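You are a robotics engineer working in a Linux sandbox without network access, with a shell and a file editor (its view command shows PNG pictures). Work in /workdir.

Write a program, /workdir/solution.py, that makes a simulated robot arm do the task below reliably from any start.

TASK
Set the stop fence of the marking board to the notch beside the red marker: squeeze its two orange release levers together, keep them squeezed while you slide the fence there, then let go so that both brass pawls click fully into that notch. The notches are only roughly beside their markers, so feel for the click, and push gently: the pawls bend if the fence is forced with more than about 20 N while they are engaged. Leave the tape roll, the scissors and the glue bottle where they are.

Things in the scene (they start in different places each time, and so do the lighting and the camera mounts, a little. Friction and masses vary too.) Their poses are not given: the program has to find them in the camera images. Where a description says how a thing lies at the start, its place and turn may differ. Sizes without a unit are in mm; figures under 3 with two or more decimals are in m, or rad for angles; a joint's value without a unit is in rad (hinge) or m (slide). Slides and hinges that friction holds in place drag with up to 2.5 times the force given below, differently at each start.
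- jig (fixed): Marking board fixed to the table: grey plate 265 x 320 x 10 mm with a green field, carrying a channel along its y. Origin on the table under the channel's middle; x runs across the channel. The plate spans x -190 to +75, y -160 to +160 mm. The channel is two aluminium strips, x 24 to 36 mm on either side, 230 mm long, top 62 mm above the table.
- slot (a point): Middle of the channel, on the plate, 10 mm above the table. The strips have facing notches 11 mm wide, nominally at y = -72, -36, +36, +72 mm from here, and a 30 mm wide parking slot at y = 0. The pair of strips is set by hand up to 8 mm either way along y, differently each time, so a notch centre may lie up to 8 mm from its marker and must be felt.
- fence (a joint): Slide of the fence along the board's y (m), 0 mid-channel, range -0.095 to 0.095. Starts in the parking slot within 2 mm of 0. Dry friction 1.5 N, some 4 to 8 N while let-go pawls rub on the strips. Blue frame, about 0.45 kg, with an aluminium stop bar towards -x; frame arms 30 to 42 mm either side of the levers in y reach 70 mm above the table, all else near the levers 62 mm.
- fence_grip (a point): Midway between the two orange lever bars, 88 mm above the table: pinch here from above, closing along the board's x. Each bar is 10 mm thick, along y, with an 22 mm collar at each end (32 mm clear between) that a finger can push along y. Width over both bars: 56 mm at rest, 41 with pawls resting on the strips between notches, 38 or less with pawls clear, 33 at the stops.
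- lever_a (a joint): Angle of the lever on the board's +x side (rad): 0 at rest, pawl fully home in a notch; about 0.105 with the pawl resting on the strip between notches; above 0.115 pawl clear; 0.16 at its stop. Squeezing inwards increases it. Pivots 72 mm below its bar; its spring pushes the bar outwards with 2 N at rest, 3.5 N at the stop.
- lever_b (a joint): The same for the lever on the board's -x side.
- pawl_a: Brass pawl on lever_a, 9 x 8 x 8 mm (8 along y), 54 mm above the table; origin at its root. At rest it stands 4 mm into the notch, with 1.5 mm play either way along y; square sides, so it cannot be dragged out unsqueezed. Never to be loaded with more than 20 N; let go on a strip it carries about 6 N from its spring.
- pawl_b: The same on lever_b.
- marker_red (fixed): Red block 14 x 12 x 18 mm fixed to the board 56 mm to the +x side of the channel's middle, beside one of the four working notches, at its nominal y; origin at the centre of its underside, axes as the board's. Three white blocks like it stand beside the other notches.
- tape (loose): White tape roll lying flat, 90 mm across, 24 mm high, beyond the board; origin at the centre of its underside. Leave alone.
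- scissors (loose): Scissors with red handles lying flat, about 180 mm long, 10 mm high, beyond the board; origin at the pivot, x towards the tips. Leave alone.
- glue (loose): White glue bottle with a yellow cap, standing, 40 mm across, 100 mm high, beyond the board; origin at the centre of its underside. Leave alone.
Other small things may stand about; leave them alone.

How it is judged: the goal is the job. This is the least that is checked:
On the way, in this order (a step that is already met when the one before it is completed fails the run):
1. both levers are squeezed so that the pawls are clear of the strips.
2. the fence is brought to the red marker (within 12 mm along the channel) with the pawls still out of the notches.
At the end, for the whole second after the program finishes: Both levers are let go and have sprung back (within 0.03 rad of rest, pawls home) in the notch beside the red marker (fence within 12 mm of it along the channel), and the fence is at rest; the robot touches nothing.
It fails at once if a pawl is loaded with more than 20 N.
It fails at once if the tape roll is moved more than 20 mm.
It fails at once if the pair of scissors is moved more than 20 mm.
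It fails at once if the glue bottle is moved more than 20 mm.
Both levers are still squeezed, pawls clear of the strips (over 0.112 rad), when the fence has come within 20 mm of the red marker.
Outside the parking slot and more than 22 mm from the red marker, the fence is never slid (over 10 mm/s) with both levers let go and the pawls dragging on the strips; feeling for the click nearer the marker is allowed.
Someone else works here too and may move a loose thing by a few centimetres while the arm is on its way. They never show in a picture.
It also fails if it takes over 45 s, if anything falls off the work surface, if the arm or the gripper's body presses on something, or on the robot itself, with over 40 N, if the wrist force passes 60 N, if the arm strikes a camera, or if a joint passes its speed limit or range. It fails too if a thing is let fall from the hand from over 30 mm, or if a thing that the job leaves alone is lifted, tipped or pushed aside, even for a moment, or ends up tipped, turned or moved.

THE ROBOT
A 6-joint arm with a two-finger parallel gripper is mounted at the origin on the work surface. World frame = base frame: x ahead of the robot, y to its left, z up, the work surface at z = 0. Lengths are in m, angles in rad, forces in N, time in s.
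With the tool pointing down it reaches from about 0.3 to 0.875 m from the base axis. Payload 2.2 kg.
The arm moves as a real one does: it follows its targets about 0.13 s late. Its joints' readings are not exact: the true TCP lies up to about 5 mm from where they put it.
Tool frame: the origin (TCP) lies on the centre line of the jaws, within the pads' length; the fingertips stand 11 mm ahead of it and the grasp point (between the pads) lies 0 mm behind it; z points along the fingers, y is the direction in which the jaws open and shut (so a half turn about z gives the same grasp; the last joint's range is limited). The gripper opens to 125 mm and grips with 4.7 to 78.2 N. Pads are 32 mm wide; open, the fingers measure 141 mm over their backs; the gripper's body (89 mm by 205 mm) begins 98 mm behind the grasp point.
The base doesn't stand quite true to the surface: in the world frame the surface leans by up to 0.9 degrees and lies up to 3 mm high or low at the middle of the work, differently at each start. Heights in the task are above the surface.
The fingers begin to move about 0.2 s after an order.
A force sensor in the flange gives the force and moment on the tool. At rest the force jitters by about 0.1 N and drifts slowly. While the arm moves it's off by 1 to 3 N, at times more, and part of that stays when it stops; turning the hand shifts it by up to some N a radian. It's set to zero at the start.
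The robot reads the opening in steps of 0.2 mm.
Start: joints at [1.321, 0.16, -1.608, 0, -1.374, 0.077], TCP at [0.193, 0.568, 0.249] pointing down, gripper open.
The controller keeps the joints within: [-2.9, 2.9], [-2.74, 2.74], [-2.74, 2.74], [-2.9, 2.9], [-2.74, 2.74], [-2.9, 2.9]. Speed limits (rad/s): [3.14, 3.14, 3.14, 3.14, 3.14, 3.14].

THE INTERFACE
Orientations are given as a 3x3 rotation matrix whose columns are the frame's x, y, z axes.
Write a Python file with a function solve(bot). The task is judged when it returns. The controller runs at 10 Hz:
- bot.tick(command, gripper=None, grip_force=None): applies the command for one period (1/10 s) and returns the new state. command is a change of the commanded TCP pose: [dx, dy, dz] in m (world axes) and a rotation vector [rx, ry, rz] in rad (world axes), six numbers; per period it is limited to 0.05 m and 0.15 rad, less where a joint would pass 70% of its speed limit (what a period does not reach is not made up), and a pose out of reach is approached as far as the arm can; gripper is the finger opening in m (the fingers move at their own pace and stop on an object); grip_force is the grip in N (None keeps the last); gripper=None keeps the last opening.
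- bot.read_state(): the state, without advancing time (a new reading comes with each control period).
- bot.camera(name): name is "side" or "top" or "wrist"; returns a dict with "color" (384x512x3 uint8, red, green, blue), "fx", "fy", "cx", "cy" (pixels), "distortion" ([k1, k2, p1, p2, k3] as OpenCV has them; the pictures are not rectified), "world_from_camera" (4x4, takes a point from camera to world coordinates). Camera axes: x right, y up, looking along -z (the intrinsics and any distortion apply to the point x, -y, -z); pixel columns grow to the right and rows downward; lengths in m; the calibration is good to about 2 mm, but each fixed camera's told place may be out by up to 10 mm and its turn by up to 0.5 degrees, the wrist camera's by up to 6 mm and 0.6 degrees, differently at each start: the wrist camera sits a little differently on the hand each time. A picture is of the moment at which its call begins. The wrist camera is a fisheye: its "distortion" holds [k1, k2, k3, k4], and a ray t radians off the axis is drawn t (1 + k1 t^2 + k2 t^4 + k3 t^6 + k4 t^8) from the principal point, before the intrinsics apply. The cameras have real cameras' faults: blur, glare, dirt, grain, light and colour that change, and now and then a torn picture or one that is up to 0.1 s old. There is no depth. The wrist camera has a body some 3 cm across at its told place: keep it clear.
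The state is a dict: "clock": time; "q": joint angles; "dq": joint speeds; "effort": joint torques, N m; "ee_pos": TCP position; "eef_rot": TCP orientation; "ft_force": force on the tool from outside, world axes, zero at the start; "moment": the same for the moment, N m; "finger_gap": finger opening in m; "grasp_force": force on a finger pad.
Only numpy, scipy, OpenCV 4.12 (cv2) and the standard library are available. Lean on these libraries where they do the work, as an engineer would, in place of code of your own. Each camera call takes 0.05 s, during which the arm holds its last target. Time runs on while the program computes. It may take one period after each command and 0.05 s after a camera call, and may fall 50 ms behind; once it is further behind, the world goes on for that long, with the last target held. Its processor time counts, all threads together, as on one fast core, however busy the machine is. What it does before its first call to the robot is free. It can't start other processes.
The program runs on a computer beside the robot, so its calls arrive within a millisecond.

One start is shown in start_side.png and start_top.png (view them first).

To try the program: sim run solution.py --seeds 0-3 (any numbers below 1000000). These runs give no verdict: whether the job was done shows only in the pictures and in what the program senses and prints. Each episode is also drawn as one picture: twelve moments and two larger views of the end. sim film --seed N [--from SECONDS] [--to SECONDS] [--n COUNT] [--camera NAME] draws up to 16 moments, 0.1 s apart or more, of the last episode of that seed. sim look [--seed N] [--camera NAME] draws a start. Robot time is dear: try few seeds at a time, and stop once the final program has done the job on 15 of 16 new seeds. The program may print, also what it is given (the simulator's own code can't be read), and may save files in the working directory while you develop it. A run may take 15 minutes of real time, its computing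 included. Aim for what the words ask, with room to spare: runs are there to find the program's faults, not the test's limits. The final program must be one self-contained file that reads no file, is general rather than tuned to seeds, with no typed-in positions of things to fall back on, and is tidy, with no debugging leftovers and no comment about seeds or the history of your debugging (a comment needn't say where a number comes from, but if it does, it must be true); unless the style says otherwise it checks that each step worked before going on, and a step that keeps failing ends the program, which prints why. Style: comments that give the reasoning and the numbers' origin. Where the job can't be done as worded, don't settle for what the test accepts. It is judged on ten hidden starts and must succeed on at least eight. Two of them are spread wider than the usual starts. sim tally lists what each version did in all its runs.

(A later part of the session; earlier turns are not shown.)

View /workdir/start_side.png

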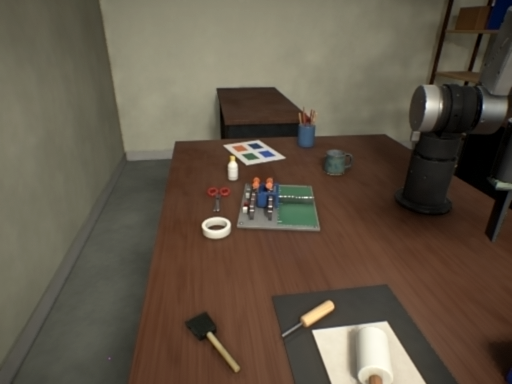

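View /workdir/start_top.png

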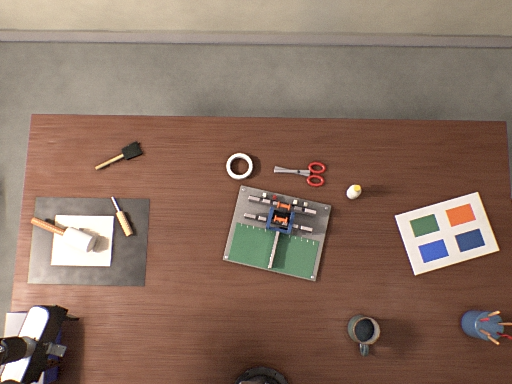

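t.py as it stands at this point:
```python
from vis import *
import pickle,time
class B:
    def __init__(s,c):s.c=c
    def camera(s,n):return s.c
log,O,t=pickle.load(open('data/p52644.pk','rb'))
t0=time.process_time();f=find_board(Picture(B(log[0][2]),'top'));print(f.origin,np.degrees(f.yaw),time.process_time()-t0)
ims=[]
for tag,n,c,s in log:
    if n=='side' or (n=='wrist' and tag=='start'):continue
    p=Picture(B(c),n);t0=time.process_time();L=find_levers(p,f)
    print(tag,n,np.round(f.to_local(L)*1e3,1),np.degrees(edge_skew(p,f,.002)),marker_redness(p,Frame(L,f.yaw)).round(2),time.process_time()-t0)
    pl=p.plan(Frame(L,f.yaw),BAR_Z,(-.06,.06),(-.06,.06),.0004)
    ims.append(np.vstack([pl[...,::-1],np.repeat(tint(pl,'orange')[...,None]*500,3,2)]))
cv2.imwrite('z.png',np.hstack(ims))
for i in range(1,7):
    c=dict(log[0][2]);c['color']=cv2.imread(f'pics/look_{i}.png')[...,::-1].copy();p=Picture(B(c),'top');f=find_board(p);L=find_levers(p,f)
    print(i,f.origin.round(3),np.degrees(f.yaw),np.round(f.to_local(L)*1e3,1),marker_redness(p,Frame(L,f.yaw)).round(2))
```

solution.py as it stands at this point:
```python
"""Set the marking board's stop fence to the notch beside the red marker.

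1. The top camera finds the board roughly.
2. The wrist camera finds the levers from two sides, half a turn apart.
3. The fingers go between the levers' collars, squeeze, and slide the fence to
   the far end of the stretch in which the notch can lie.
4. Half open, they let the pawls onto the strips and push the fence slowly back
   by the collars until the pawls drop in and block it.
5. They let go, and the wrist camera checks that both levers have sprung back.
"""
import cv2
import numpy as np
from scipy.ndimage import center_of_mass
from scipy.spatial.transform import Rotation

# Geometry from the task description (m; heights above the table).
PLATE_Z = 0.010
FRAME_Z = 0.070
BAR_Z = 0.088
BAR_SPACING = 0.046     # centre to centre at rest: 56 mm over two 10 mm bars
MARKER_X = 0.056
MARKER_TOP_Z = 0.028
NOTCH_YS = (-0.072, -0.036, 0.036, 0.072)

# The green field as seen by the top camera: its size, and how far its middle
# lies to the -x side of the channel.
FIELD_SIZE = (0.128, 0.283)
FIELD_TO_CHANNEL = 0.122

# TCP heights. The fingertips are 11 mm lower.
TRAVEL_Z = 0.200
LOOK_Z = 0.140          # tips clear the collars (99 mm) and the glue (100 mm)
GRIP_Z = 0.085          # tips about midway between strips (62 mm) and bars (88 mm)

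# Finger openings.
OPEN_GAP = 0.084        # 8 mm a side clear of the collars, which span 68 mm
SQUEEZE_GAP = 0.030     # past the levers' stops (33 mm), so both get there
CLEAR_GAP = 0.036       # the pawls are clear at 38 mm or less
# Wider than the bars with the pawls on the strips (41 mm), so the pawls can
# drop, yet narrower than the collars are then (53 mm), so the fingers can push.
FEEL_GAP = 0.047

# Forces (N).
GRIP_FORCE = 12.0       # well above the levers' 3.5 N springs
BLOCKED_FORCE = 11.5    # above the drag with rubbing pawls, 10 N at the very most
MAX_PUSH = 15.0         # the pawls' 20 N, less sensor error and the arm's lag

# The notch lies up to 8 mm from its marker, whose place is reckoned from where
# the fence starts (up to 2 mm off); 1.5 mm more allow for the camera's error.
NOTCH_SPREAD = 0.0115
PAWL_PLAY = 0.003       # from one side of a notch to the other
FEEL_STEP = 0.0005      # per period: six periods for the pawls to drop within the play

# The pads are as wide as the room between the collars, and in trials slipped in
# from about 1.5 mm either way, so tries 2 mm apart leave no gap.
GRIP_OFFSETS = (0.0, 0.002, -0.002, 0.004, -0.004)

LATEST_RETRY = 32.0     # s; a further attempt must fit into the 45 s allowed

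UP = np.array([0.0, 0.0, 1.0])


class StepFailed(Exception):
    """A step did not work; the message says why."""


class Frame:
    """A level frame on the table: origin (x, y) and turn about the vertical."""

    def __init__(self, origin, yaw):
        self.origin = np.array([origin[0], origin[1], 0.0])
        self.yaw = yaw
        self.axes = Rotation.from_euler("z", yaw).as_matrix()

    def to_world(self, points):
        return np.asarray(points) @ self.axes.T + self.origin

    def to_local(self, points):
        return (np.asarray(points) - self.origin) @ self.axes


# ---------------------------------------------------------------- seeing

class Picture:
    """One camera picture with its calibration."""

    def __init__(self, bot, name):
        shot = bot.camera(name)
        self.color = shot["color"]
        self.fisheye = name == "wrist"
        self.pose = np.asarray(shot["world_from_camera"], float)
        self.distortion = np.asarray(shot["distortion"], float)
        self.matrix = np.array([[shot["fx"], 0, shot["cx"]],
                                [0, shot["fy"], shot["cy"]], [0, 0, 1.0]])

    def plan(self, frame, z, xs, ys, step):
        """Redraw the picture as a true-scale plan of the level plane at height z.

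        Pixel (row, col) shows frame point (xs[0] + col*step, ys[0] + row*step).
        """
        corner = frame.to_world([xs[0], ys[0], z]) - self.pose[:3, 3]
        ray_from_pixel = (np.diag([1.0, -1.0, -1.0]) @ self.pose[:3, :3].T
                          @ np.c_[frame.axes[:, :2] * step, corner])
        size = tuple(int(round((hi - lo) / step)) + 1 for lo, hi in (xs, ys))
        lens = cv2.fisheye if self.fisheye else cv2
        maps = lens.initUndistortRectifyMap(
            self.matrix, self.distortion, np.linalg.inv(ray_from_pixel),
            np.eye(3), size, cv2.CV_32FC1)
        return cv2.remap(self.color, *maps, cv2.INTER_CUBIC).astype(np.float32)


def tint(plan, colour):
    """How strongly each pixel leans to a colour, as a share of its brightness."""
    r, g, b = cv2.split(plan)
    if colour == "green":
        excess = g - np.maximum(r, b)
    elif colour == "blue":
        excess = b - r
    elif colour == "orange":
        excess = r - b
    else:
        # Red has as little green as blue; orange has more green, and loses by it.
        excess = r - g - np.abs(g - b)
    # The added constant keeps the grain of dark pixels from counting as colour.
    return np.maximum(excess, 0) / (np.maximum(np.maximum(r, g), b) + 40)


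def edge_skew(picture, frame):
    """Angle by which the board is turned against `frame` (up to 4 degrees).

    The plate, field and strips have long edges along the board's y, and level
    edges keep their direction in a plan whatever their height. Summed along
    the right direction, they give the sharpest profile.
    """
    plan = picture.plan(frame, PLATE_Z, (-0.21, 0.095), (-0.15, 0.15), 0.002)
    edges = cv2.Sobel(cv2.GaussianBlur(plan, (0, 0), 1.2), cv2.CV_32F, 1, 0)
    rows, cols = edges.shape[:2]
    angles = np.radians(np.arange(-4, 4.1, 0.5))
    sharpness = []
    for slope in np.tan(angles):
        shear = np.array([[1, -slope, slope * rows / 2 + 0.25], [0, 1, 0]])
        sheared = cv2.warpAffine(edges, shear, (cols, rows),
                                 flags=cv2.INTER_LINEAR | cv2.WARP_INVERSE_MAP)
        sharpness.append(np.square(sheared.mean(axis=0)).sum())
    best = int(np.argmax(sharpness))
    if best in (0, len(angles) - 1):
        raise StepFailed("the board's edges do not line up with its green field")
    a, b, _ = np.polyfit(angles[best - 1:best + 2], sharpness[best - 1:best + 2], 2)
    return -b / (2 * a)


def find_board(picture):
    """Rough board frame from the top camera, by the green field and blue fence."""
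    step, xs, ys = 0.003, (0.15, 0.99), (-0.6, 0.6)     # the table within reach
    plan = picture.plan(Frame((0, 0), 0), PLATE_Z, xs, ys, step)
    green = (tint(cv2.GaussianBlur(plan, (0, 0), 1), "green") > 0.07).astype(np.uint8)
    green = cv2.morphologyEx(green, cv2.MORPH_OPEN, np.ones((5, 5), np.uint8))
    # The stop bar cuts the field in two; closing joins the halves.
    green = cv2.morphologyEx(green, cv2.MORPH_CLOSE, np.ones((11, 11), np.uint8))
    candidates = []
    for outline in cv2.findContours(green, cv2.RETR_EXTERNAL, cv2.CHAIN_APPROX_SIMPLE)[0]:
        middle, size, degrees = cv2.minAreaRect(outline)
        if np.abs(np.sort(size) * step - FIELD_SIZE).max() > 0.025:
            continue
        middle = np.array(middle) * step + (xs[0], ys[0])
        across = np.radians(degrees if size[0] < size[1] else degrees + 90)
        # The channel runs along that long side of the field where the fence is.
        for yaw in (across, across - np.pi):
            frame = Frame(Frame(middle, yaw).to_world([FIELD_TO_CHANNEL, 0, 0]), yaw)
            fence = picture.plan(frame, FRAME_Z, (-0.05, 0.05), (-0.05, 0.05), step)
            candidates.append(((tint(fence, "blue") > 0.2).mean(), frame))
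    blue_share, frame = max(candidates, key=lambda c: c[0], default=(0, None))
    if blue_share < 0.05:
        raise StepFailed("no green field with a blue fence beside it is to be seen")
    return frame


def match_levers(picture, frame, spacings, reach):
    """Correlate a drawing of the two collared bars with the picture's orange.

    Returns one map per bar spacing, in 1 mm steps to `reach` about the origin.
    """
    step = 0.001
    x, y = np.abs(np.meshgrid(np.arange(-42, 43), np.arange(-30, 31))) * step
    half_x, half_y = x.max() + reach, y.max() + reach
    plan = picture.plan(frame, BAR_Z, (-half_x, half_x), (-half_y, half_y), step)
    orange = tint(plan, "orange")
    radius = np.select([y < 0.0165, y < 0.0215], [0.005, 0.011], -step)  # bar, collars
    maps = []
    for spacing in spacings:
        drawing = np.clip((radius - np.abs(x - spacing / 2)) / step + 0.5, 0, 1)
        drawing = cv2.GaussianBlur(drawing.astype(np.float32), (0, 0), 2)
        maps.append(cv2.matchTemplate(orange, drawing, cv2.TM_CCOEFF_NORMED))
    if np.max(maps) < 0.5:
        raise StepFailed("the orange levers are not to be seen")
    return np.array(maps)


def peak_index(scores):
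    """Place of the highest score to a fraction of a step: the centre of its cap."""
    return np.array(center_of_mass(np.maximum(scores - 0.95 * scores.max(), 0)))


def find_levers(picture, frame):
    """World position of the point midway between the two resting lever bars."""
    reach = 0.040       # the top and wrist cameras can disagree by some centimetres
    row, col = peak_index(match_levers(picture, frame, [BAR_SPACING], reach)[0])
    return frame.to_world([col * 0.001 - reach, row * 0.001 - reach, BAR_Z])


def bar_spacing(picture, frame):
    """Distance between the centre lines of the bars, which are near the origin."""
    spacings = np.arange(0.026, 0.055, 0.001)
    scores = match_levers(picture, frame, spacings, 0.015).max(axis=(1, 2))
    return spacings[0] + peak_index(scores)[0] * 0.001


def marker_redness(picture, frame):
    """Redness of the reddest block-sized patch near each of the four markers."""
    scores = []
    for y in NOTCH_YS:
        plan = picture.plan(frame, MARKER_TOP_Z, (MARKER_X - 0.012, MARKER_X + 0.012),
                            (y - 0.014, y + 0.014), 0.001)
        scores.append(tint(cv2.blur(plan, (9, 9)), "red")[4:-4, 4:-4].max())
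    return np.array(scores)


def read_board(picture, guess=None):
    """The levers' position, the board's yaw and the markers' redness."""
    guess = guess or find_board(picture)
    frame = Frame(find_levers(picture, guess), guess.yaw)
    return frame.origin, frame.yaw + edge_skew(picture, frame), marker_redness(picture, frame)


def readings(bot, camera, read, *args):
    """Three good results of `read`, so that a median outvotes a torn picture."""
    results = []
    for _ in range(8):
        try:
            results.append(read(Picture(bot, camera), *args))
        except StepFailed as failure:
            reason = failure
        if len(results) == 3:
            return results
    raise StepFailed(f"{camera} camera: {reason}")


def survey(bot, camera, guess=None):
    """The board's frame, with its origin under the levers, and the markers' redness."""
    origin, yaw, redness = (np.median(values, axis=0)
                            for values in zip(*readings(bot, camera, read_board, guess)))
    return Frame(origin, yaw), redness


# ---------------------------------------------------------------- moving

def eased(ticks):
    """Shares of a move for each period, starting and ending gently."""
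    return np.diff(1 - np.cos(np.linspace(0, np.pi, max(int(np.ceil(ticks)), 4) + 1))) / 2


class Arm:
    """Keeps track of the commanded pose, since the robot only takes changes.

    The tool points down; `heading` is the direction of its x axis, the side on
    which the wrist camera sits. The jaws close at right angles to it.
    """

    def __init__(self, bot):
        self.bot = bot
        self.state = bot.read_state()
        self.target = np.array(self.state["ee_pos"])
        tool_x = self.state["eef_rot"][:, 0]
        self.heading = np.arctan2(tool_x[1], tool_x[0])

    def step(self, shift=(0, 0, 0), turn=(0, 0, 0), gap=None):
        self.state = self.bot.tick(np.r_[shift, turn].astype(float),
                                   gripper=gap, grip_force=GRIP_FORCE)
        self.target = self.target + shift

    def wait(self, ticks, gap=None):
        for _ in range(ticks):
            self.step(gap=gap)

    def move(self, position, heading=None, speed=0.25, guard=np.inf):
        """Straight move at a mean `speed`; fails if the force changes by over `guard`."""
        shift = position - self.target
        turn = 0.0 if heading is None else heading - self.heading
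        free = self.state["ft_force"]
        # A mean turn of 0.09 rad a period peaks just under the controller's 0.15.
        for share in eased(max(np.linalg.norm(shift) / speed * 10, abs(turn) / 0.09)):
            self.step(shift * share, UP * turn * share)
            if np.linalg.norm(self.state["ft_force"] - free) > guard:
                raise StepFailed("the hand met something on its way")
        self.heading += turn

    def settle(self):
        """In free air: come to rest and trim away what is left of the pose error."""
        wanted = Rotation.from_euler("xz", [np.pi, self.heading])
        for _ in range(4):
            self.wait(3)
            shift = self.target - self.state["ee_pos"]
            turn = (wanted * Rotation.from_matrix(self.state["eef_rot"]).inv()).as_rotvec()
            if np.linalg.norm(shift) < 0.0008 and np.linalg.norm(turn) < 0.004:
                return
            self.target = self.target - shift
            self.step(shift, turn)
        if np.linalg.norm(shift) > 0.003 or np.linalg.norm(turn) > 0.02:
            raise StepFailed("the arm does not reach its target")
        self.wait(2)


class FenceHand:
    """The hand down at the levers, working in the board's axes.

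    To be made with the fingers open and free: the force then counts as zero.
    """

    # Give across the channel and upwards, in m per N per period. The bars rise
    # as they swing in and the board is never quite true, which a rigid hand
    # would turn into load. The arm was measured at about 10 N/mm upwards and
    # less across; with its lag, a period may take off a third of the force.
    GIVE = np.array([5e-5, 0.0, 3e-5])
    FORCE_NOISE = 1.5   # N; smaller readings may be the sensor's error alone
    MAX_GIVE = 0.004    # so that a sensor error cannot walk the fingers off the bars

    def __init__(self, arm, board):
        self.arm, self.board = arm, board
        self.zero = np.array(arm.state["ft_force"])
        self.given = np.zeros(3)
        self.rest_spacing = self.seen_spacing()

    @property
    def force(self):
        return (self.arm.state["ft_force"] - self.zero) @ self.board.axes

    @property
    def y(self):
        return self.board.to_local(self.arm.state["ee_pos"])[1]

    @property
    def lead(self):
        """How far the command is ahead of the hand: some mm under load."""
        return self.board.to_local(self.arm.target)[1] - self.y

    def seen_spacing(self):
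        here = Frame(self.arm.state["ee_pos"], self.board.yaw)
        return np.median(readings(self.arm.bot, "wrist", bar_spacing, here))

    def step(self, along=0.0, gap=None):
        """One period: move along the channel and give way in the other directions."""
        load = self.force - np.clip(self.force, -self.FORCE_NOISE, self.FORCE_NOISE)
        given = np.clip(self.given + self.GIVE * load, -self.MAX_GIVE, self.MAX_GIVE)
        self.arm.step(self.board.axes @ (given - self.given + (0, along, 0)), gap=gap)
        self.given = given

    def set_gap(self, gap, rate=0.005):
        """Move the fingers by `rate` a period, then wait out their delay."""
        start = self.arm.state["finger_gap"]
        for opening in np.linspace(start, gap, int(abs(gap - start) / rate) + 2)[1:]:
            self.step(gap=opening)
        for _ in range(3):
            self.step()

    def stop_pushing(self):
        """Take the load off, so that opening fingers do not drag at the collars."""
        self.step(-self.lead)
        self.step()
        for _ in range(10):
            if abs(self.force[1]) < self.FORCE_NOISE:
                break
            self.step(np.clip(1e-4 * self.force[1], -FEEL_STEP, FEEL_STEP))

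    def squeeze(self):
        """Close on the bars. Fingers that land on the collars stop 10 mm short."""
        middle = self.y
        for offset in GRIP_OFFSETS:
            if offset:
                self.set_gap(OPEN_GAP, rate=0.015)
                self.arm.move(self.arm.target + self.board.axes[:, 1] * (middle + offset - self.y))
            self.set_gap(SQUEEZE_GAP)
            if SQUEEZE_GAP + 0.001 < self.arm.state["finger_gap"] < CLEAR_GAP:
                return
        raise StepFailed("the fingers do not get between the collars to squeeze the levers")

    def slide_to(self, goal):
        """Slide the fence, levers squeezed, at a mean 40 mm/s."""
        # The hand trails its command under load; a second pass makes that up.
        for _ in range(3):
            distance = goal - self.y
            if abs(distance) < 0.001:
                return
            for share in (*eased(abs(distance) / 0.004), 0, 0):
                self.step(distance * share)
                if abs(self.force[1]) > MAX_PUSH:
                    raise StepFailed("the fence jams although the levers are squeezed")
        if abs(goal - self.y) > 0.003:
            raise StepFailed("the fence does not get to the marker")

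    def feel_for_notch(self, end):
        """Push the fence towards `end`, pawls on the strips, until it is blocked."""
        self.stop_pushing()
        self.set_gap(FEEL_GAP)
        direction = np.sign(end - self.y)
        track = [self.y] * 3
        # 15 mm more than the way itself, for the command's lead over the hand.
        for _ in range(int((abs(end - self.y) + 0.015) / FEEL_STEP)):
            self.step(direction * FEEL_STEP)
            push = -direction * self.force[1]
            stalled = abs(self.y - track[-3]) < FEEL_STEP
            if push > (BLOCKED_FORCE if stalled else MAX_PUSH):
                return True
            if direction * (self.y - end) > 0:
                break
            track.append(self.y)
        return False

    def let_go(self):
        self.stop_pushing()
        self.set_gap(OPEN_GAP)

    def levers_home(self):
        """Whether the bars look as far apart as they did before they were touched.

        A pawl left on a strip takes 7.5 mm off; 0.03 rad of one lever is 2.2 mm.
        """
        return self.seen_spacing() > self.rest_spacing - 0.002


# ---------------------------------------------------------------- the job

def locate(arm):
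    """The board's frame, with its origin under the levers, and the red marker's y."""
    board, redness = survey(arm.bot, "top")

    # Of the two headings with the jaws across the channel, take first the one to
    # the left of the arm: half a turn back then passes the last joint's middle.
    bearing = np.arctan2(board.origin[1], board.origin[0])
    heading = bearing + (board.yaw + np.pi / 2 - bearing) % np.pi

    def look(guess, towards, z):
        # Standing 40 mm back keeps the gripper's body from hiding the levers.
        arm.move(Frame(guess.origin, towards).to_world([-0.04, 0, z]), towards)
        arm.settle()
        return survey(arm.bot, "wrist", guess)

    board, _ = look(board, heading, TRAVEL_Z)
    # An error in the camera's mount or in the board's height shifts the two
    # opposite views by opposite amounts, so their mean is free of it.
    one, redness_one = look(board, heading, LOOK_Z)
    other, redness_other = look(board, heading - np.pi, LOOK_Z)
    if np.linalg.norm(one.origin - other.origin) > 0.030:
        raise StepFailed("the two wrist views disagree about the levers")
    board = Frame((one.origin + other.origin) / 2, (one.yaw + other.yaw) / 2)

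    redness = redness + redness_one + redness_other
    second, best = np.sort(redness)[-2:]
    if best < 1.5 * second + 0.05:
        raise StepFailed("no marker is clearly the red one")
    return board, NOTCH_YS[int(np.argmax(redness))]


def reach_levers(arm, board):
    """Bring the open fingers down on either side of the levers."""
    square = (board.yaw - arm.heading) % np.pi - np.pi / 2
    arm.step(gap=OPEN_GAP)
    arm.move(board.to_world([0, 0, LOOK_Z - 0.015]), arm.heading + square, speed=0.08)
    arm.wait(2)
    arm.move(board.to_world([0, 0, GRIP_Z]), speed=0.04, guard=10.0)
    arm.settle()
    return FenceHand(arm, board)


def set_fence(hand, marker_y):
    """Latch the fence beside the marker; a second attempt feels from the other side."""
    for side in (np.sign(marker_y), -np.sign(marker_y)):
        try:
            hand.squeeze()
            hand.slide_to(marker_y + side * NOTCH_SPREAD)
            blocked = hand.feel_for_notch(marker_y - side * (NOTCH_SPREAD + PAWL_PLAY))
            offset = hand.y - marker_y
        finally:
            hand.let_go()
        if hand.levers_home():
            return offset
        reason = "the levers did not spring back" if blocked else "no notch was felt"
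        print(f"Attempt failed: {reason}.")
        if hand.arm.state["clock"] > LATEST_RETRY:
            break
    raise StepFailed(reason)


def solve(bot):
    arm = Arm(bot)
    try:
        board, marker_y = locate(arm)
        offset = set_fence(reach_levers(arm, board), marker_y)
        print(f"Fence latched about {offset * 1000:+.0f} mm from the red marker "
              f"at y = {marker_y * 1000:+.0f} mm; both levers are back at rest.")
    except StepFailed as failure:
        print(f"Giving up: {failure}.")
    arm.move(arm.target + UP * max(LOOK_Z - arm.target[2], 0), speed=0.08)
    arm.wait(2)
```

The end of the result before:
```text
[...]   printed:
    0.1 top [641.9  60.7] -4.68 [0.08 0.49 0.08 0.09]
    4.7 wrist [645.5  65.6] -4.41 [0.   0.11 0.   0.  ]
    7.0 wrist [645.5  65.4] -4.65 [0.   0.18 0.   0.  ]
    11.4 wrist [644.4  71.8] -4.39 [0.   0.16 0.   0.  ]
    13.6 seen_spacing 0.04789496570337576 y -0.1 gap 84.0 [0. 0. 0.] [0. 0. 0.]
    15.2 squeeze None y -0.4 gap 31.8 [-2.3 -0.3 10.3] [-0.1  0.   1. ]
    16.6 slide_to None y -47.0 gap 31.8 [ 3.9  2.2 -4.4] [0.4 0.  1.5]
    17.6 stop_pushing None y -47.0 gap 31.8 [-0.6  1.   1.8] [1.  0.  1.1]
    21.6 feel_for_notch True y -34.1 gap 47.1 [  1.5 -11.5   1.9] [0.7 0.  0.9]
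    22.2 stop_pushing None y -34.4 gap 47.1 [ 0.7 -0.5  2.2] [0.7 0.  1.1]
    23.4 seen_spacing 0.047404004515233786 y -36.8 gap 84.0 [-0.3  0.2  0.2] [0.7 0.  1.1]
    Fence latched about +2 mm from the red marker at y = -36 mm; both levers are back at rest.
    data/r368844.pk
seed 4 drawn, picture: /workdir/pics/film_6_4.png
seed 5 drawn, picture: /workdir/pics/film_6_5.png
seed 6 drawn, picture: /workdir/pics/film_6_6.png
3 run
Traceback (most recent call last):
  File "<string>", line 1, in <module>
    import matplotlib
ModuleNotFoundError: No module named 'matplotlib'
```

```bash
cd /workdir; python3 -c "
import pickle,numpy as np
np.set_printoptions(suppress=True,threshold=100000,linewidth=150)
l,p=pickle.load(open('data/r326303.pk','rb'));print(np.round(l,1))"
```

View /workdir/pics/film_6_5.png

```text
[[ 14.2  -0.3   0.3  -0.2  -0.5   0.4  84.    0. ]
 [ 14.2  -0.3   0.3   0.1  -0.4   0.2  84.    0. ]
 [ 14.4  -0.3   0.3  -0.2   0.   -0.2  79.7   0. ]
 [ 14.4  -0.3   0.3  -0.5  -0.2   0.   74.9   0. ]
 [ 14.6  -0.3   0.3  -0.4  -0.2   0.3  70.    0. ]
 [ 14.6  -0.3   0.3  -0.   -0.1   0.2  65.2   0. ]
 [ 14.8  -0.1   0.1   0.   -0.3   0.3  60.1   1.1]
 [ 14.8  -0.1   0.1  -1.   -0.    2.   55.3   3.1]
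 [ 15.   -0.1   0.1  -1.2  -0.2   5.4  50.4   4.9]
 [ 15.   -0.1   0.1  -1.8   0.    7.7  45.6   6.4]
 [ 15.2  -0.1   0.1  -1.5   0.2   9.2  40.7   6.9]
 [ 15.2  -0.1   0.1  -2.2  -0.   10.8  35.7   7.7]
 [ 15.4  -0.1   0.1  -3.8   0.2  13.6  31.8  14.8]
 [ 15.4  -0.1   0.1  -3.2   0.2  10.   31.8  14.7]
 [ 15.6  -0.1  -0.4  -3.    0.5   8.6  31.8  14.7]
 [ 15.6  -0.1  -1.8  -2.5   0.7   6.5  31.8  14.7]
 [ 15.8  -0.1  -4.   -3.    2.7   4.4  31.8  14.7]
 [ 15.8  -1.6  -5.6  -1.6   3.5   2.7  31.8  14.6]
 [ 16.   -5.1  -6.   -1.6   3.5   1.3  31.8  14.7]
 [ 16.   -9.3  -6.4   0.1   3.6  -0.4  31.8  14.7]
 [ 16.2 -14.3  -6.5   1.6   2.5  -1.   31.8  14.8]
 [ 16.2 -19.6  -6.9   2.5   2.8  -3.6  31.8  14.9]
 [ 16.4 -25.3  -7.2   3.6   3.3  -4.4  31.8  14.9]
 [ 16.4 -31.2  -7.4   5.4   3.9  -5.8  31.8  14.9]
 [ 16.6 -37.3  -7.6   4.4   3.6  -6.9  31.8  14.9]
 [ 16.6 -43.5  -7.5   3.4   4.   -5.1  31.8  14.9]
 [ 16.8 -49.6  -7.3   3.4   2.9  -4.4  31.8  14.9]
 [ 16.8 -55.6  -6.9   3.8   3.7  -5.3  31.8  14.9]
 [ 17.  -61.4  -6.4   3.8   3.3  -5.   31.8  14.9]
 [ 17.  -66.6  -5.6   3.8   3.2  -4.8  31.8  14.9]
 [ 17.2 -71.4  -4.8   4.7   3.   -4.1  31.8  14.9]
 [ 17.2 -75.4  -3.8   4.1   3.7  -3.6  31.8  14.9]
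 [ 17.4 -78.8  -2.8   3.2   3.3  -4.   31.8  14.9]
 [ 17.4 -81.2  -1.7   3.    3.   -4.8  31.8  14.9]
 [ 17.6 -82.7  -0.7   2.9   2.8  -4.3  31.8  14.9]
 [ 17.6 -83.4  -0.1   2.6   3.2  -5.1  31.8  14.9]
 [ 17.8 -83.4   0.    3.2   3.4  -5.4  31.8  14.9]
 [ 17.8 -83.4  -0.    3.    3.2  -4.8  31.8  14.9]
 [ 18.  -83.4  -0.    3.2   3.2  -4.9  31.8  14.9]
 [ 18.  -83.5   0.3   2.9   3.6  -2.5  31.8  14.9]
 [ 18.2 -83.6   0.8   1.7   2.8  -1.2  31.8  15. ]
 [ 18.2 -83.6   1.1   1.1   2.8  -0.4  31.8  15. ]
 [ 18.4 -83.6   1.4   0.6   3.2   1.1  31.8  15. ]
 [ 18.4 -83.6   1.7  -0.1   3.1   1.6  31.8  15. ]
 [ 18.6 -83.6   2.    0.    2.5   2.   31.8  15. ]
 [ 18.6 -83.6   2.2  -0.2   0.5   2.8  31.8  15. ]
 [ 18.8 -83.5   2.2  -0.1  -0.7   2.6  31.8  15. ]
 [ 18.8 -83.5   2.2  -0.2  -1.7   3.1  31.8  15. ]
 [ 19.  -83.5   2.1  -0.1  -2.3   2.7  35.1   9.1]
 [ 19.  -83.4   2.   -0.2  -3.2   1.5  39.    8.6]
 [ 19.2 -83.3   1.9   1.2  -4.4  -0.4  42.7   2.8]
 [ 19.2 -83.2   1.9   3.6  -5.   -0.1  46.4   2.4]
 [ 19.4 -83.2   1.9   4.4  -4.8  -0.8  46.9   2.5]
 [ 19.4 -83.2   2.4   4.   -5.   -0.6  46.9   2.6]
 [ 19.6 -83.1   2.8   4.1  -6.5  -0.5  46.9   3. ]
 [ 19.6 -83.    3.2   3.5  -6.8  -0.1  46.9   3.3]
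 [ 19.8 -82.4   3.1   3.7  -6.7   0.9  46.9   3.2]
 [ 19.8 -81.9   3.    2.7  -6.6   0.6  46.9   3.2]
 [ 20.  -81.3   3.    2.5  -7.2   0.8  46.9   3.1]
 [ 20.  -80.8   3.    1.5  -6.8   1.2  46.9   3.1]
 [ 20.2 -80.3   2.9   1.5  -6.5   1.3  46.9   3.1]
 [ 20.2 -79.7   2.9   1.4  -6.6   1.6  46.9   3.1]
 [ 20.4 -79.2   2.9   1.4  -6.9   1.3  46.9   3. ]
 [ 20.4 -78.7   2.9   1.3  -6.6   1.5  46.9   3. ]
 [ 20.6 -78.2   2.9   1.7  -6.7   1.4  46.9   3. ]
 [ 20.6 -77.7   2.9   2.   -7.1   1.4  46.9   3. ]
 [ 20.8 -77.2   2.9   1.7  -7.2   1.5  46.9   3. ]
 [ 20.8 -76.7   2.8   1.6  -6.8   2.   46.9   2.9]
 [ 21.  -76.1   2.8   1.5  -6.8   1.8  46.9   2.9]
 [ 21.  -75.6   2.7   1.2  -6.5   2.1  46.9   2.8]
 [ 21.2 -75.    2.7   1.6  -6.6   2.1  46.9   2.7]
 [ 21.2 -74.    2.2  -1.8  -3.7   2.3  46.9   2.2]
 [ 21.4 -72.4   1.   -1.2  -2.8   1.8  47.1   4.1]
 [ 21.4 -71.8   1.   -0.5  -3.4   0.7  47.1   4.1]
 [ 21.6 -71.2   0.9  -0.9  -3.6  -0.1  47.1   4.1]
 [ 21.6 -71.2   1.3  -1.1  -4.8  -1.1  47.1   4.6]
 [ 21.8 -71.1   1.8  -1.   -6.3  -1.3  47.1   5.1]
 [ 21.8 -71.1   2.3  -1.   -7.1  -1.8  47.1   5.6]
 [ 22.  -71.1   2.8  -0.9  -8.5  -2.2  47.1   5.9]
 [ 22.  -71.1   3.2  -0.5  -9.   -2.   47.1   6.3]
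 [ 22.2 -71.1   3.7  -1.   -9.6  -1.7  47.1   6.6]
 [ 22.2 -71.    4.2  -0.8 -10.6  -2.6  47.1   6.9]
 [ 22.4 -71.    4.7  -0.6 -11.2  -2.9  47.1   7.3]
 [ 22.4 -71.    5.2  -0.9 -12.   -3.   47.1   7.6]
 [ 22.6 -71.    0.   -1.2 -12.3  -2.6  47.1   7.6]
 [ 22.6 -71.1   0.1  -1.6  -7.   -1.6  47.1   5.7]
 [ 22.8 -71.1  -0.4  -1.3  -6.   -1.7  47.1   5.2]
 [ 22.8 -71.1  -0.8  -1.5  -5.3  -1.4  47.1   4.9]
 [ 23.  -71.2  -1.3  -1.4  -4.5  -1.4  47.1   4.7]
 [ 23.  -71.2  -1.7  -1.4  -3.9  -1.1  47.1   4.3]
 [ 23.2 -71.2  -2.1  -1.4  -2.5  -1.1  47.1   4. ]
 [ 23.2 -71.3  -2.3  -1.1  -0.6  -0.4  47.1   3.7]
 [ 23.4 -71.3  -2.3  -1.6   1.   -0.7  47.1   3.9]
 [ 23.4 -71.3  -2.2  -1.4   2.4  -1.7  47.1   4.1]
 [ 23.6 -71.5  -2.1  -1.8   3.   -4.8  51.2   4.4]
 [ 23.6 -72.1  -1.5  -2.    2.5  -7.6  55.7   4.8]
 [ 23.8 -73.   -0.6  -3.5   2.2  -2.8  60.1   2.2]
 [ 23.8 -73.4  -0.1  -0.    2.   -3.3  64.8   1.5]
 [ 24.  -73.7   0.2   0.1   2.2  -0.6  69.5   1.2]
 [ 24.  -74.2   0.6   0.6   1.4  -0.1  74.1   0.9]
 [ 24.2 -75.    1.5  -1.3  -1.4   0.   78.8   0. ]
 [ 24.2 -74.7   1.1  -0.5   0.2   0.1  83.2   0. ]
 [ 24.4 -74.9   1.4  -1.   -0.5   0.1  84.    0. ]]
```

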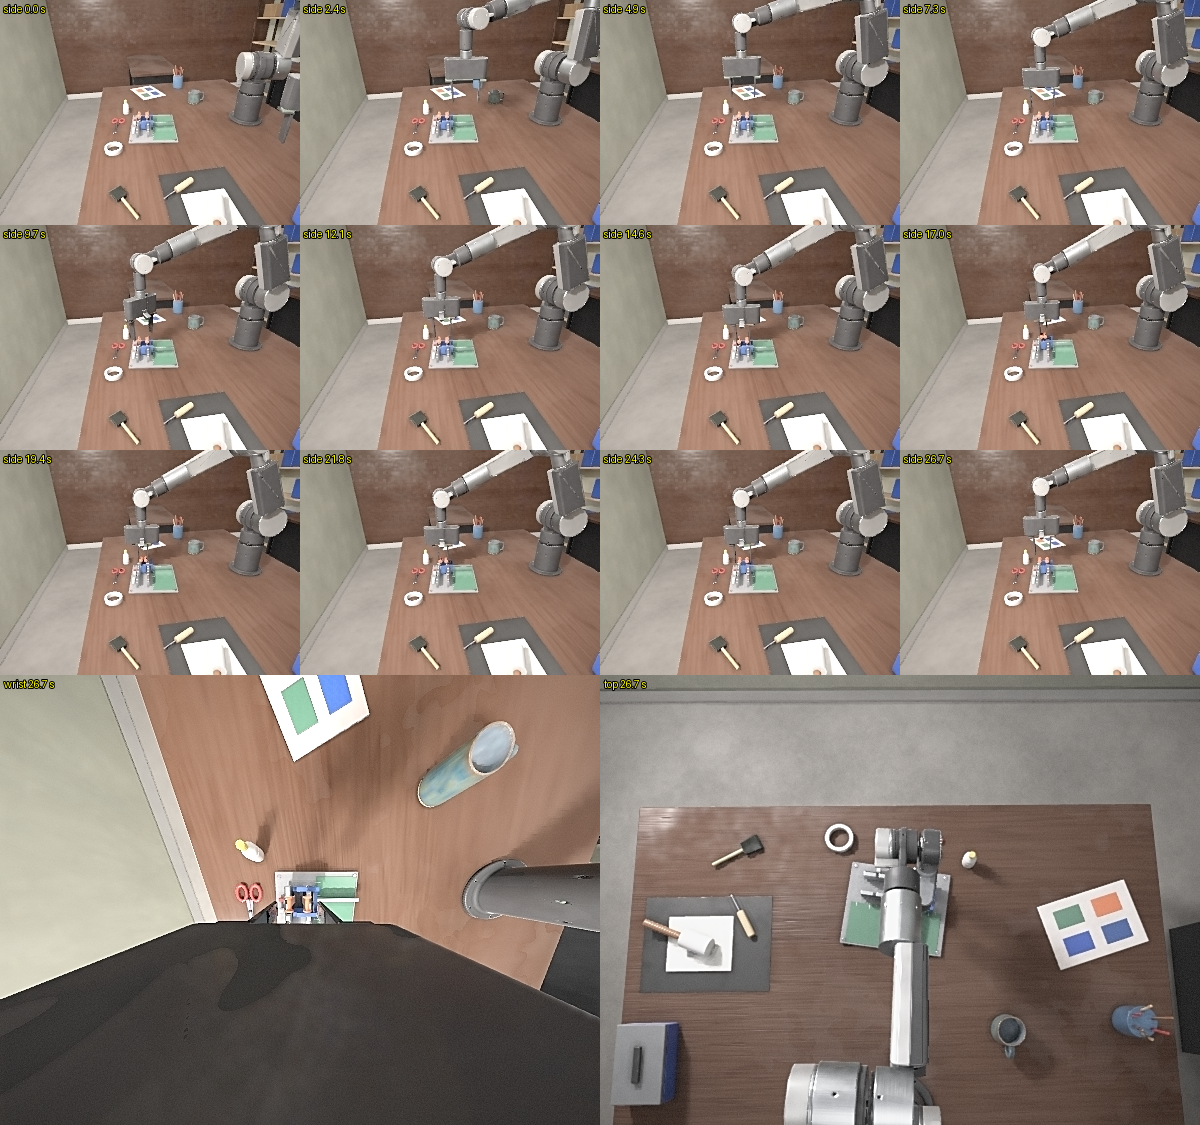

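```bash
cd /workdir; python3 - <<'E'
s=open('solution.py').read()
a=s.index("    def set_gap(");b=s.index("    def slide_to(")
s=s[:a]+'''    def relief(self):
        """The step along the channel that leads the hand away from its load.

        The arm gives about 1 mm per N this way, so half of that cannot overshoot.
        """
        return np.clip(0.0005 * self.force[1], -0.0025, 0.0025) - self.lead

    def set_gap(self, gap, rate=0.005, yielding=False):
        """Move the fingers by `rate` a period, then wait out their delay."""
        start = self.arm.state["finger_gap"]
        ramp = np.linspace(start, gap, int(abs(gap - start) / rate) + 2)[1:]
        for opening in (*ramp, gap, gap, gap):
            self.step(self.relief() if yielding else 0.0, opening)

    def ease_open(self, gap):
        """Stop pushing, then open: loaded fingers would drag the levers outwards
        by their collars and press the pawls onto the strips."""
        for _ in range(12):
            self.step(self.relief())
            if abs(self.force[1]) < 2 * self.FORCE_NOISE:
                break
        self.fence_y = self.y
        self.set_gap(gap, yielding=True)

    def squeeze(self):
        """Close on the bars. Fingers that land on the collars stop 10 mm short."""
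        for offset in GRIP_OFFSETS:
            # The hand gets there while the fingers are still on their way in.
            self.step(self.fence_y + offset - self.y - self.lead)
            self.set_gap(SQUEEZE_GAP)
            if SQUEEZE_GAP + 0.001 < self.arm.state["finger_gap"] < CLEAR_GAP:
                return
            self.set_gap(OPEN_GAP, rate=0.015)
        raise StepFailed("the fingers do not get between the collars to squeeze the levers")

'''+s[b:]
s=s.replace("        self.stop_pushing()\n        self.set_gap(FEEL_GAP)\n","        self.ease_open(FEEL_GAP)\n")
s=s.replace("    def let_go(self):\n        self.stop_pushing()\n        self.set_gap(OPEN_GAP)\n\n","").replace("hand.let_go()","hand.ease_open(OPEN_GAP)")
s=s.replace("        self.given = np.zeros(3)\n","        self.given = np.zeros(3)\n        self.fence_y = 0.0      # where the fence was last seen or let go\n")
s=s.replace("SQUEEZE_GAP = 0.030 ","SQUEEZE_GAP = 0.028 ")
open('solution.py','w').write(s)
h=open('hook.py').read().replace('stop_pushing','ease_open')
open('hook.py','w').write(h)
E
cat > inj.py <<'E'

_loc=locate
def locate(a):
    b,m=_loc(a);return Frame(b.to_world([0,.0025,0]),b.yaw),m-.0025
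_ff=FenceHand.feel_for_notch;N=[0]
def ff(s,e):
    N[0]+=1
    return _ff(s,e) if N[0]>1 else True
FenceHand.feel_for_notch=ff
E
cat solution.py hook.py inj.py > dev_inj.py; sim run dev_inj.py --seeds 7; cat solution.py hook.py > dev.py; sim run dev.py --seeds 8-10
```

```text
seed 7: ran (35.65 s)
  peaks (forces smoothed over 0.04 s; joint_speed as a share of its limit): {'wrist_N': 12.15, 'joint_speed': 0.46}
  printed:
    0.1 top [606.8 136.3] -10.79 [0.   0.   0.48 0.03]
    4.3 wrist [604.8 138.6] -10.56 [0.  0.  0.1 0. ]
    6.3 wrist [604.7 138.9] -10.58 [0.   0.   0.19 0.  ]
    10.3 wrist [609.8 143.4] -10.76 [0.   0.   0.14 0.  ]
    12.8 seen_spacing 0.04694039041677858 y -0.3 gap 84.0 [0. 0. 0.] [0. 0. 0.]
    18.9 squeeze None y -2.5 gap 31.8 [-2.1 -2.5  8.3] [-0.7  0.   4. ]
    20.9 slide_to None y 45.0 gap 31.8 [-1.9 -4.6 11.4] [-1.3  0.   4. ]
    22.6 ease_open None y 43.9 gap 84.0 [-0.3 -0.8 -0.2] [-1.3  0.   4. ]
    22.6 seen_spacing 0.0292259841209703 y 43.9 gap 84.0 [-0.3 -0.8 -0.2] [-1.3  0.   4. ]
    Attempt failed: the levers did not spring back.
    24.3 squeeze None y 44.9 gap 31.8 [ 2.2 -0.9 -0.4] [-1.3  0.   4. ]
    26.3 slide_to None y 20.5 gap 31.8 [1.6 2.7 4.2] [-0.3  0.   4. ]
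    27.1 ease_open None y 20.2 gap 46.9 [-2.5  1.3  1. ] [-0.2  0.   4. ]
    31.8 feel_for_notch True y 40.1 gap 47.1 [  1.3 -11.8  -1. ] [-0.6  0.   3.8]
    33.3 ease_open None y 39.3 gap 84.0 [-0.5 -0.5 -0.5] [-0.6  0.   3.3]
    33.3 seen_spacing 0.04647210363747562 y 39.3 gap 84.0 [-0.5 -0.5 -0.5] [-0.6  0.   3.3]
    Fence latched about +7 mm from the red marker at y = +33 mm; both levers are back at rest.
    data/r298140.pk
seed 7 drawn, picture: /workdir/pics/film_7_7.png
1 run
seed 8: ran (22.6 s)
  peaks (forces smoothed over 0.04 s; joint_speed as a share of its limit): {'wrist_N': 13.71, 'joint_speed': 0.46}
  printed:
    0.1 top [598.6 211.4] 11.39 [0.49 0.01 0.08 0.01]
    3.4 wrist [595.9 217.3] 11.33 [0.24 0.   0.   0.  ]
    4.7 wrist [595.9 216.7] 11.35 [0.28 0.   0.   0.  ]
    9.0 wrist [597.9 223.4] 11.20 [0.15 0.   0.   0.  ]
    11.2 seen_spacing 0.0457319940902514 y -0.1 gap 84.0 [0. 0. 0.] [0. 0. 0.]
    12.9 squeeze None y -0.0 gap 31.8 [-3.4  1.   9.9] [-0.2  0.   1.3]
    15.2 slide_to None y -83.5 gap 31.8 [ 1.1  2.  -0.1] [0.6 0.  0.9]
    16.1 ease_open None y -83.7 gap 46.9 [ 0.1  0.2 -0.7] [0.6 0.  0.9]
    18.9 feel_for_notch True y -73.7 gap 47.1 [ -0.9 -11.8  -2.6] [0.6 0.  0.4]
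    20.2 ease_open None y -74.4 gap 84.0 [ 0.2 -0.7 -0.4] [0.6 0.  0.1]
    20.2 seen_spacing 0.04587364816643352 y -74.4 gap 84.0 [ 0.2 -0.7 -0.4] [0.6 0.  0.1]
    Fence latched about -2 mm from the red marker at y = -72 mm; both levers are back at rest.
    data/r356363.pk
seed 9: ran (25.8 s)
  peaks (forces smoothed over 0.04 s; joint_speed as a share of its limit): {'wrist_N': 13.27, 'joint_speed': 0.47}
  printed:
    0.1 top [637.6  26.6] 10.93 [0.35 0.01 0.01 0.01]
    4.0 wrist [633.   27.8] 11.03 [0.19 0.   0.   0.  ]
    5.7 wrist [632.9  27.2] 11.07 [0.25 0.   0.   0.  ]
    9.6 wrist [627.3  26.9] 10.99 [0.23 0.   0.   0.  ]
    11.8 seen_spacing 0.04702937803758203 y 0.1 gap 84.0 [0. 0. 0.] [0. 0. 0.]
    13.6 squeeze None y 0.1 gap 31.8 [-2.7  1.3 10. ] [-0.2  0.   1.3]
    15.8 slide_to None y -83.5 gap 31.8 [0.7 2.2 0.1] [0.9 0.  1.4]
    16.6 ease_open None y -83.5 gap 46.9 [ 0.2 -0.2 -0.8] [0.9 0.  1.4]
    22.1 feel_for_notch True y -62.1 gap 47.1 [ -1.3 -12.1  -4.3] [1.2 0.  0.5]
    23.4 ease_open None y -62.3 gap 84.0 [ 0.2  0.5 -0.1] [1.2 0.  0.3]
    23.4 seen_spacing 0.046828184938630085 y -62.3 gap 84.0 [ 0.2  0.5 -0.1] [1.2 0.  0.3]
    Fence latched about +10 mm from the red marker at y = -72 mm; both levers are back at rest.
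    data/r345492.pk
seed 10: ran (24.4 s)
  peaks (forces smoothed over 0.04 s; joint_speed as a share of its limit): {'wrist_N': 13.8, 'joint_speed': 0.47}
  printed:
    0.1 top [594.6 -72. ] -14.31 [0.5  0.08 0.08 0.06]
    5.0 wrist [593.4 -74. ] -13.85 [0.19 0.   0.   0.  ]
    7.0 wrist [593.5 -73.9] -13.81 [0.25 0.   0.   0.  ]
    11.0 wrist [604.2 -68.4] -13.82 [0.23 0.   0.02 0.  ]
    13.6 seen_spacing 0.04561653616368412 y -0.0 gap 84.0 [0. 0. 0.] [0. 0. 0.]
    15.3 squeeze None y -0.5 gap 31.8 [-3.9  0.1 10.2] [-0.2  0.   1.3]
    17.6 slide_to None y -83.2 gap 31.8 [1.9 3.  0.7] [0.5 0.  0.7]
    18.4 ease_open None y -83.4 gap 46.9 [-1.3  0.4 -0.2] [0.5 0.  1. ]
    20.6 feel_for_notch True y -76.4 gap 47.1 [ -0.5 -12.4  -4.8] [ 0.5  0.  -0.2]
    22.1 ease_open None y -77.1 gap 84.0 [-0.4 -0.7 -0.9] [ 0.5  0.  -0.6]
    22.1 seen_spacing 0.045919679179174236 y -77.1 gap 84.0 [-0.4 -0.7 -0.9] [ 0.5  0.  -0.6]
    Fence latched about -4 mm from the red marker at y = -72 mm; both levers are back at rest.
    data/r369944.pk
seed 8 drawn, picture: /workdir/pics/film_10_8.png
seed 9 drawn, picture: /workdir/pics/film_10_9.png
seed 10 drawn, picture: /workdir/pics/film_10_10.png
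3 run
```

```bash
cd /workdir; python3 - <<'E'
s=open('solution.py').read()
s=s.replace('''            # The hand gets there while the fingers are still on their way in.
            self.step(self.fence_y + offset - self.y - self.lead)
''','''            # Undo the last try's rise too. The hand gets there while the
            # fingers are still on their way in.
            along = self.fence_y + offset - self.y - self.lead
            self.arm.step(self.board.axes @ (0, along, -self.given[2]))
            self.given[2] = 0.0
''')
s=s.replace("if hand.levers_home():","if blocked and hand.levers_home():")
open('solution.py','w').write(s)
E
for s in $(seq 200 239); do sim look --seed $s --camera top; done | awk '{print $2}' > looks.txt
cat > t2.py <<'E'
from solution import *
import pickle
class B:
    def __init__(s,c):s.c=c
    def camera(s,n):return s.c
log,O,t=pickle.load(open('data/p52644.pk','rb'));ims=[]
for n in open('looks.txt').read().split():
    c=dict(log[0][2]);c['color']=cv2.imread(n)[...,::-1].copy();p=Picture(B(c),'top')
    try:
        g=find_board(p);f,r=survey(B(c),'top')
        gr=tint(p.plan(f,.01,(-.18,-.07),(-.13,.13),.003),'green')
        print(n[-12:],f.origin[:2].round(2),'yaw %.0f skew %.1f'%(np.degrees(f.yaw),np.degrees(f.yaw-g.yaw)),(g.to_local(f.origin)[:2]*1e3).round(),'m %.2f green %.2f blue %.2f'%(match_levers(p,f,[.046],.01).max(),np.percentile(gr,20),(tint(p.plan(g,.07,(-.05,.05),(-.05,.05),.003),'blue')>.2).mean()),r.round(2))
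        ims.append(p.plan(f,.03,(-.2,.1),(-.17,.17),.002))
    except StepFailed as e: print(n,'FAIL',e)
ims+= [ims[0]*0]*(40-len(ims))
cv2.imwrite('z.png',np.vstack([np.hstack(ims[i:i+10]) for i in range(0,40,10)])[...,::-1].astype('uint8'))
E
python3 t2.py
```

View /workdir/z.png

```text
s/look_8.png [0.51 0.17] yaw -13 skew 0.2 [-1.  2.] m 0.87 green 0.10 blue 0.22 [0.   0.49 0.   0.  ]
s/look_9.png [ 0.65 -0.01] yaw 2 skew -0.0 [-1. -2.] m 0.79 green 0.20 blue 0.16 [0.   0.   0.48 0.01]
/look_10.png [0.54 0.05] yaw 6 skew -0.2 [-1. -4.] m 0.82 green 0.15 blue 0.16 [0.08 0.01 0.09 0.45]
/look_11.png [0.47 0.04] yaw -11 skew -0.2 [-1. -1.] m 0.86 green 0.15 blue 0.12 [0.01 0.01 0.47 0.03]
/look_12.png [0.57 0.16] yaw -12 skew -0.0 [2. 1.] m 0.83 green 0.14 blue 0.21 [0.09 0.42 0.03 0.04]
/look_13.png [ 0.5  -0.16] yaw -12 skew -0.1 [-2. -2.] m 0.87 green 0.17 blue 0.14 [0.01 0.   0.45 0.04]
/look_14.png [ 0.63 -0.01] yaw -7 skew 0.2 [-1.  1.] m 0.86 green 0.14 blue 0.17 [0.02 0.02 0.47 0.01]
/look_15.png [ 0.49 -0.04] yaw 2 skew 0.2 [-2. -2.] m 0.80 green 0.12 blue 0.20 [0.02 0.42 0.04 0.06]
/look_16.png [ 0.64 -0.02] yaw -1 skew -0.2 [-3. -5.] m 0.76 green 0.17 blue 0.12 [0.   0.47 0.05 0.  ]
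/look_17.png [0.53 0.13] yaw -19 skew 0.1 [0. 1.] m 0.77 green 0.16 blue 0.15 [0.05 0.04 0.5  0.04]
/look_18.png [0.48 0.1 ] yaw 5 skew -0.1 [-1. -2.] m 0.86 green 0.18 blue 0.14 [0.   0.   0.   0.49]
/look_19.png [ 0.59 -0.03] yaw 3 skew 0.7 [-0.  3.] m 0.92 green 0.10 blue 0.11 [0.02 0.   0.39 0.03]
/look_20.png [0.54 0.01] yaw 11 skew -0.1 [-0. -1.] m 0.81 green 0.16 blue 0.17 [0.5  0.01 0.01 0.02]
/workdir/pics/look_21.png FAIL no green field with a blue fence beside it is to be seen
/look_22.png [ 0.49 -0.04] yaw 14 skew -0.0 [-1. -0.] m 0.89 green 0.13 blue 0.24 [0.02 0.   0.   0.45]
/look_23.png [ 0.56 -0.02] yaw 17 skew -0.2 [-2. -0.] m 0.81 green 0.18 blue 0.16 [0.   0.   0.   0.47]
/look_24.png [0.51 0.16] yaw 2 skew -0.2 [-3. -2.] m 0.84 green 0.14 blue 0.13 [0.  0.  0.  0.5]
/look_25.png [0.6  0.09] yaw 6 skew 0.2 [-0.  2.] m 0.82 green 0.17 blue 0.17 [0.03 0.01 0.08 0.46]
/look_26.png [0.6 0.1] yaw 4 skew -0.3 [-3. -2.] m 0.89 green 0.15 blue 0.15 [0.  0.4 0.  0. ]
/look_27.png [ 0.64 -0.  ] yaw 20 skew -0.2 [-1. -2.] m 0.84 green 0.20 blue 0.13 [0.   0.   0.47 0.  ]
/look_28.png [0.54 0.03] yaw 16 skew 0.2 [-2.  1.] m 0.87 green 0.14 blue 0.16 [0.06 0.47 0.05 0.06]
/look_29.png [0.46 0.03] yaw 7 skew 0.5 [ 1. -2.] m 0.86 green 0.11 blue 0.19 [0.03 0.48 0.03 0.03]
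/look_30.png [0.48 0.13] yaw 13 skew -0.1 [-0.  1.] m 0.81 green 0.16 blue 0.17 [0.02 0.   0.45 0.  ]
/look_31.png [ 0.49 -0.09] yaw -8 skew -0.2 [-3.  2.] m 0.79 green 0.12 blue 0.13 [0.07 0.05 0.52 0.04]
/look_32.png [0.63 0.02] yaw -17 skew -0.0 [-2. -0.] m 0.82 green 0.19 blue 0.15 [0.   0.46 0.   0.  ]
/look_33.png [0.52 0.01] yaw -14 skew -0.2 [-1. -3.] m 0.88 green 0.14 blue 0.17 [0.03 0.   0.46 0.08]
/look_34.png [0.56 0.08] yaw 13 skew 0.2 [-1.  1.] m 0.80 green 0.14 blue 0.15 [0.48 0.02 0.05 0.03]
/look_35.png [0.54 0.07] yaw -6 skew 0.3 [-2.  1.] m 0.73 green 0.17 blue 0.13 [0.   0.41 0.   0.  ]
/look_36.png [0.6  0.03] yaw -10 skew 0.2 [-1. -1.] m 0.90 green 0.13 blue 0.08 [0.   0.01 0.28 0.01]
/look_37.png [ 0.62 -0.02] yaw -8 skew -0.1 [-0.  3.] m 0.81 green 0.14 blue 0.13 [0.08 0.05 0.06 0.47]
/look_38.png [0.62 0.12] yaw 18 skew 0.0 [-3. -0.] m 0.81 green 0.16 blue 0.13 [0.   0.   0.04 0.49]
/look_39.png [0.54 0.15] yaw -5 skew 0.1 [-1.  1.] m 0.78 green 0.13 blue 0.15 [0.47 0.06 0.06 0.04]
/look_40.png [0.6  0.14] yaw -10 skew -0.1 [-4. -1.] m 0.84 green 0.15 blue 0.18 [0.02 0.47 0.06 0.01]
/look_41.png [ 0.63 -0.03] yaw -4 skew -0.3 [-3. -4.] m 0.84 green 0.17 blue 0.18 [0.   0.   0.   0.44]
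/look_42.png [0.51 0.05] yaw -11 skew -0.2 [-2. -0.] m 0.85 green 0.14 blue 0.16 [0.47 0.05 0.05 0.04]
/look_43.png [0.44 0.01] yaw -18 skew 0.0 [-2. -1.] m 0.85 green 0.14 blue 0.17 [0.04 0.05 0.38 0.05]
/look_44.png [0.56 0.03] yaw 8 skew 0.1 [-0. -2.] m 0.84 green 0.14 blue 0.12 [0.02 0.03 0.02 0.5 ]
/look_45.png [ 0.57 -0.11] yaw 9 skew 0.1 [-1.  0.] m 0.83 green 0.12 blue 0.18 [0.04 0.07 0.04 0.49]
/look_46.png [ 0.56 -0.03] yaw 1 skew 0.9 [ 0. -2.] m 0.90 green 0.10 blue 0.09 [0.   0.01 0.4  0.  ]
/look_47.png [ 0.62 -0.15] yaw -5 skew 0.2 [-2.  0.] m 0.70 green 0.16 blue 0.15 [0.02 0.01 0.01 0.33]
```

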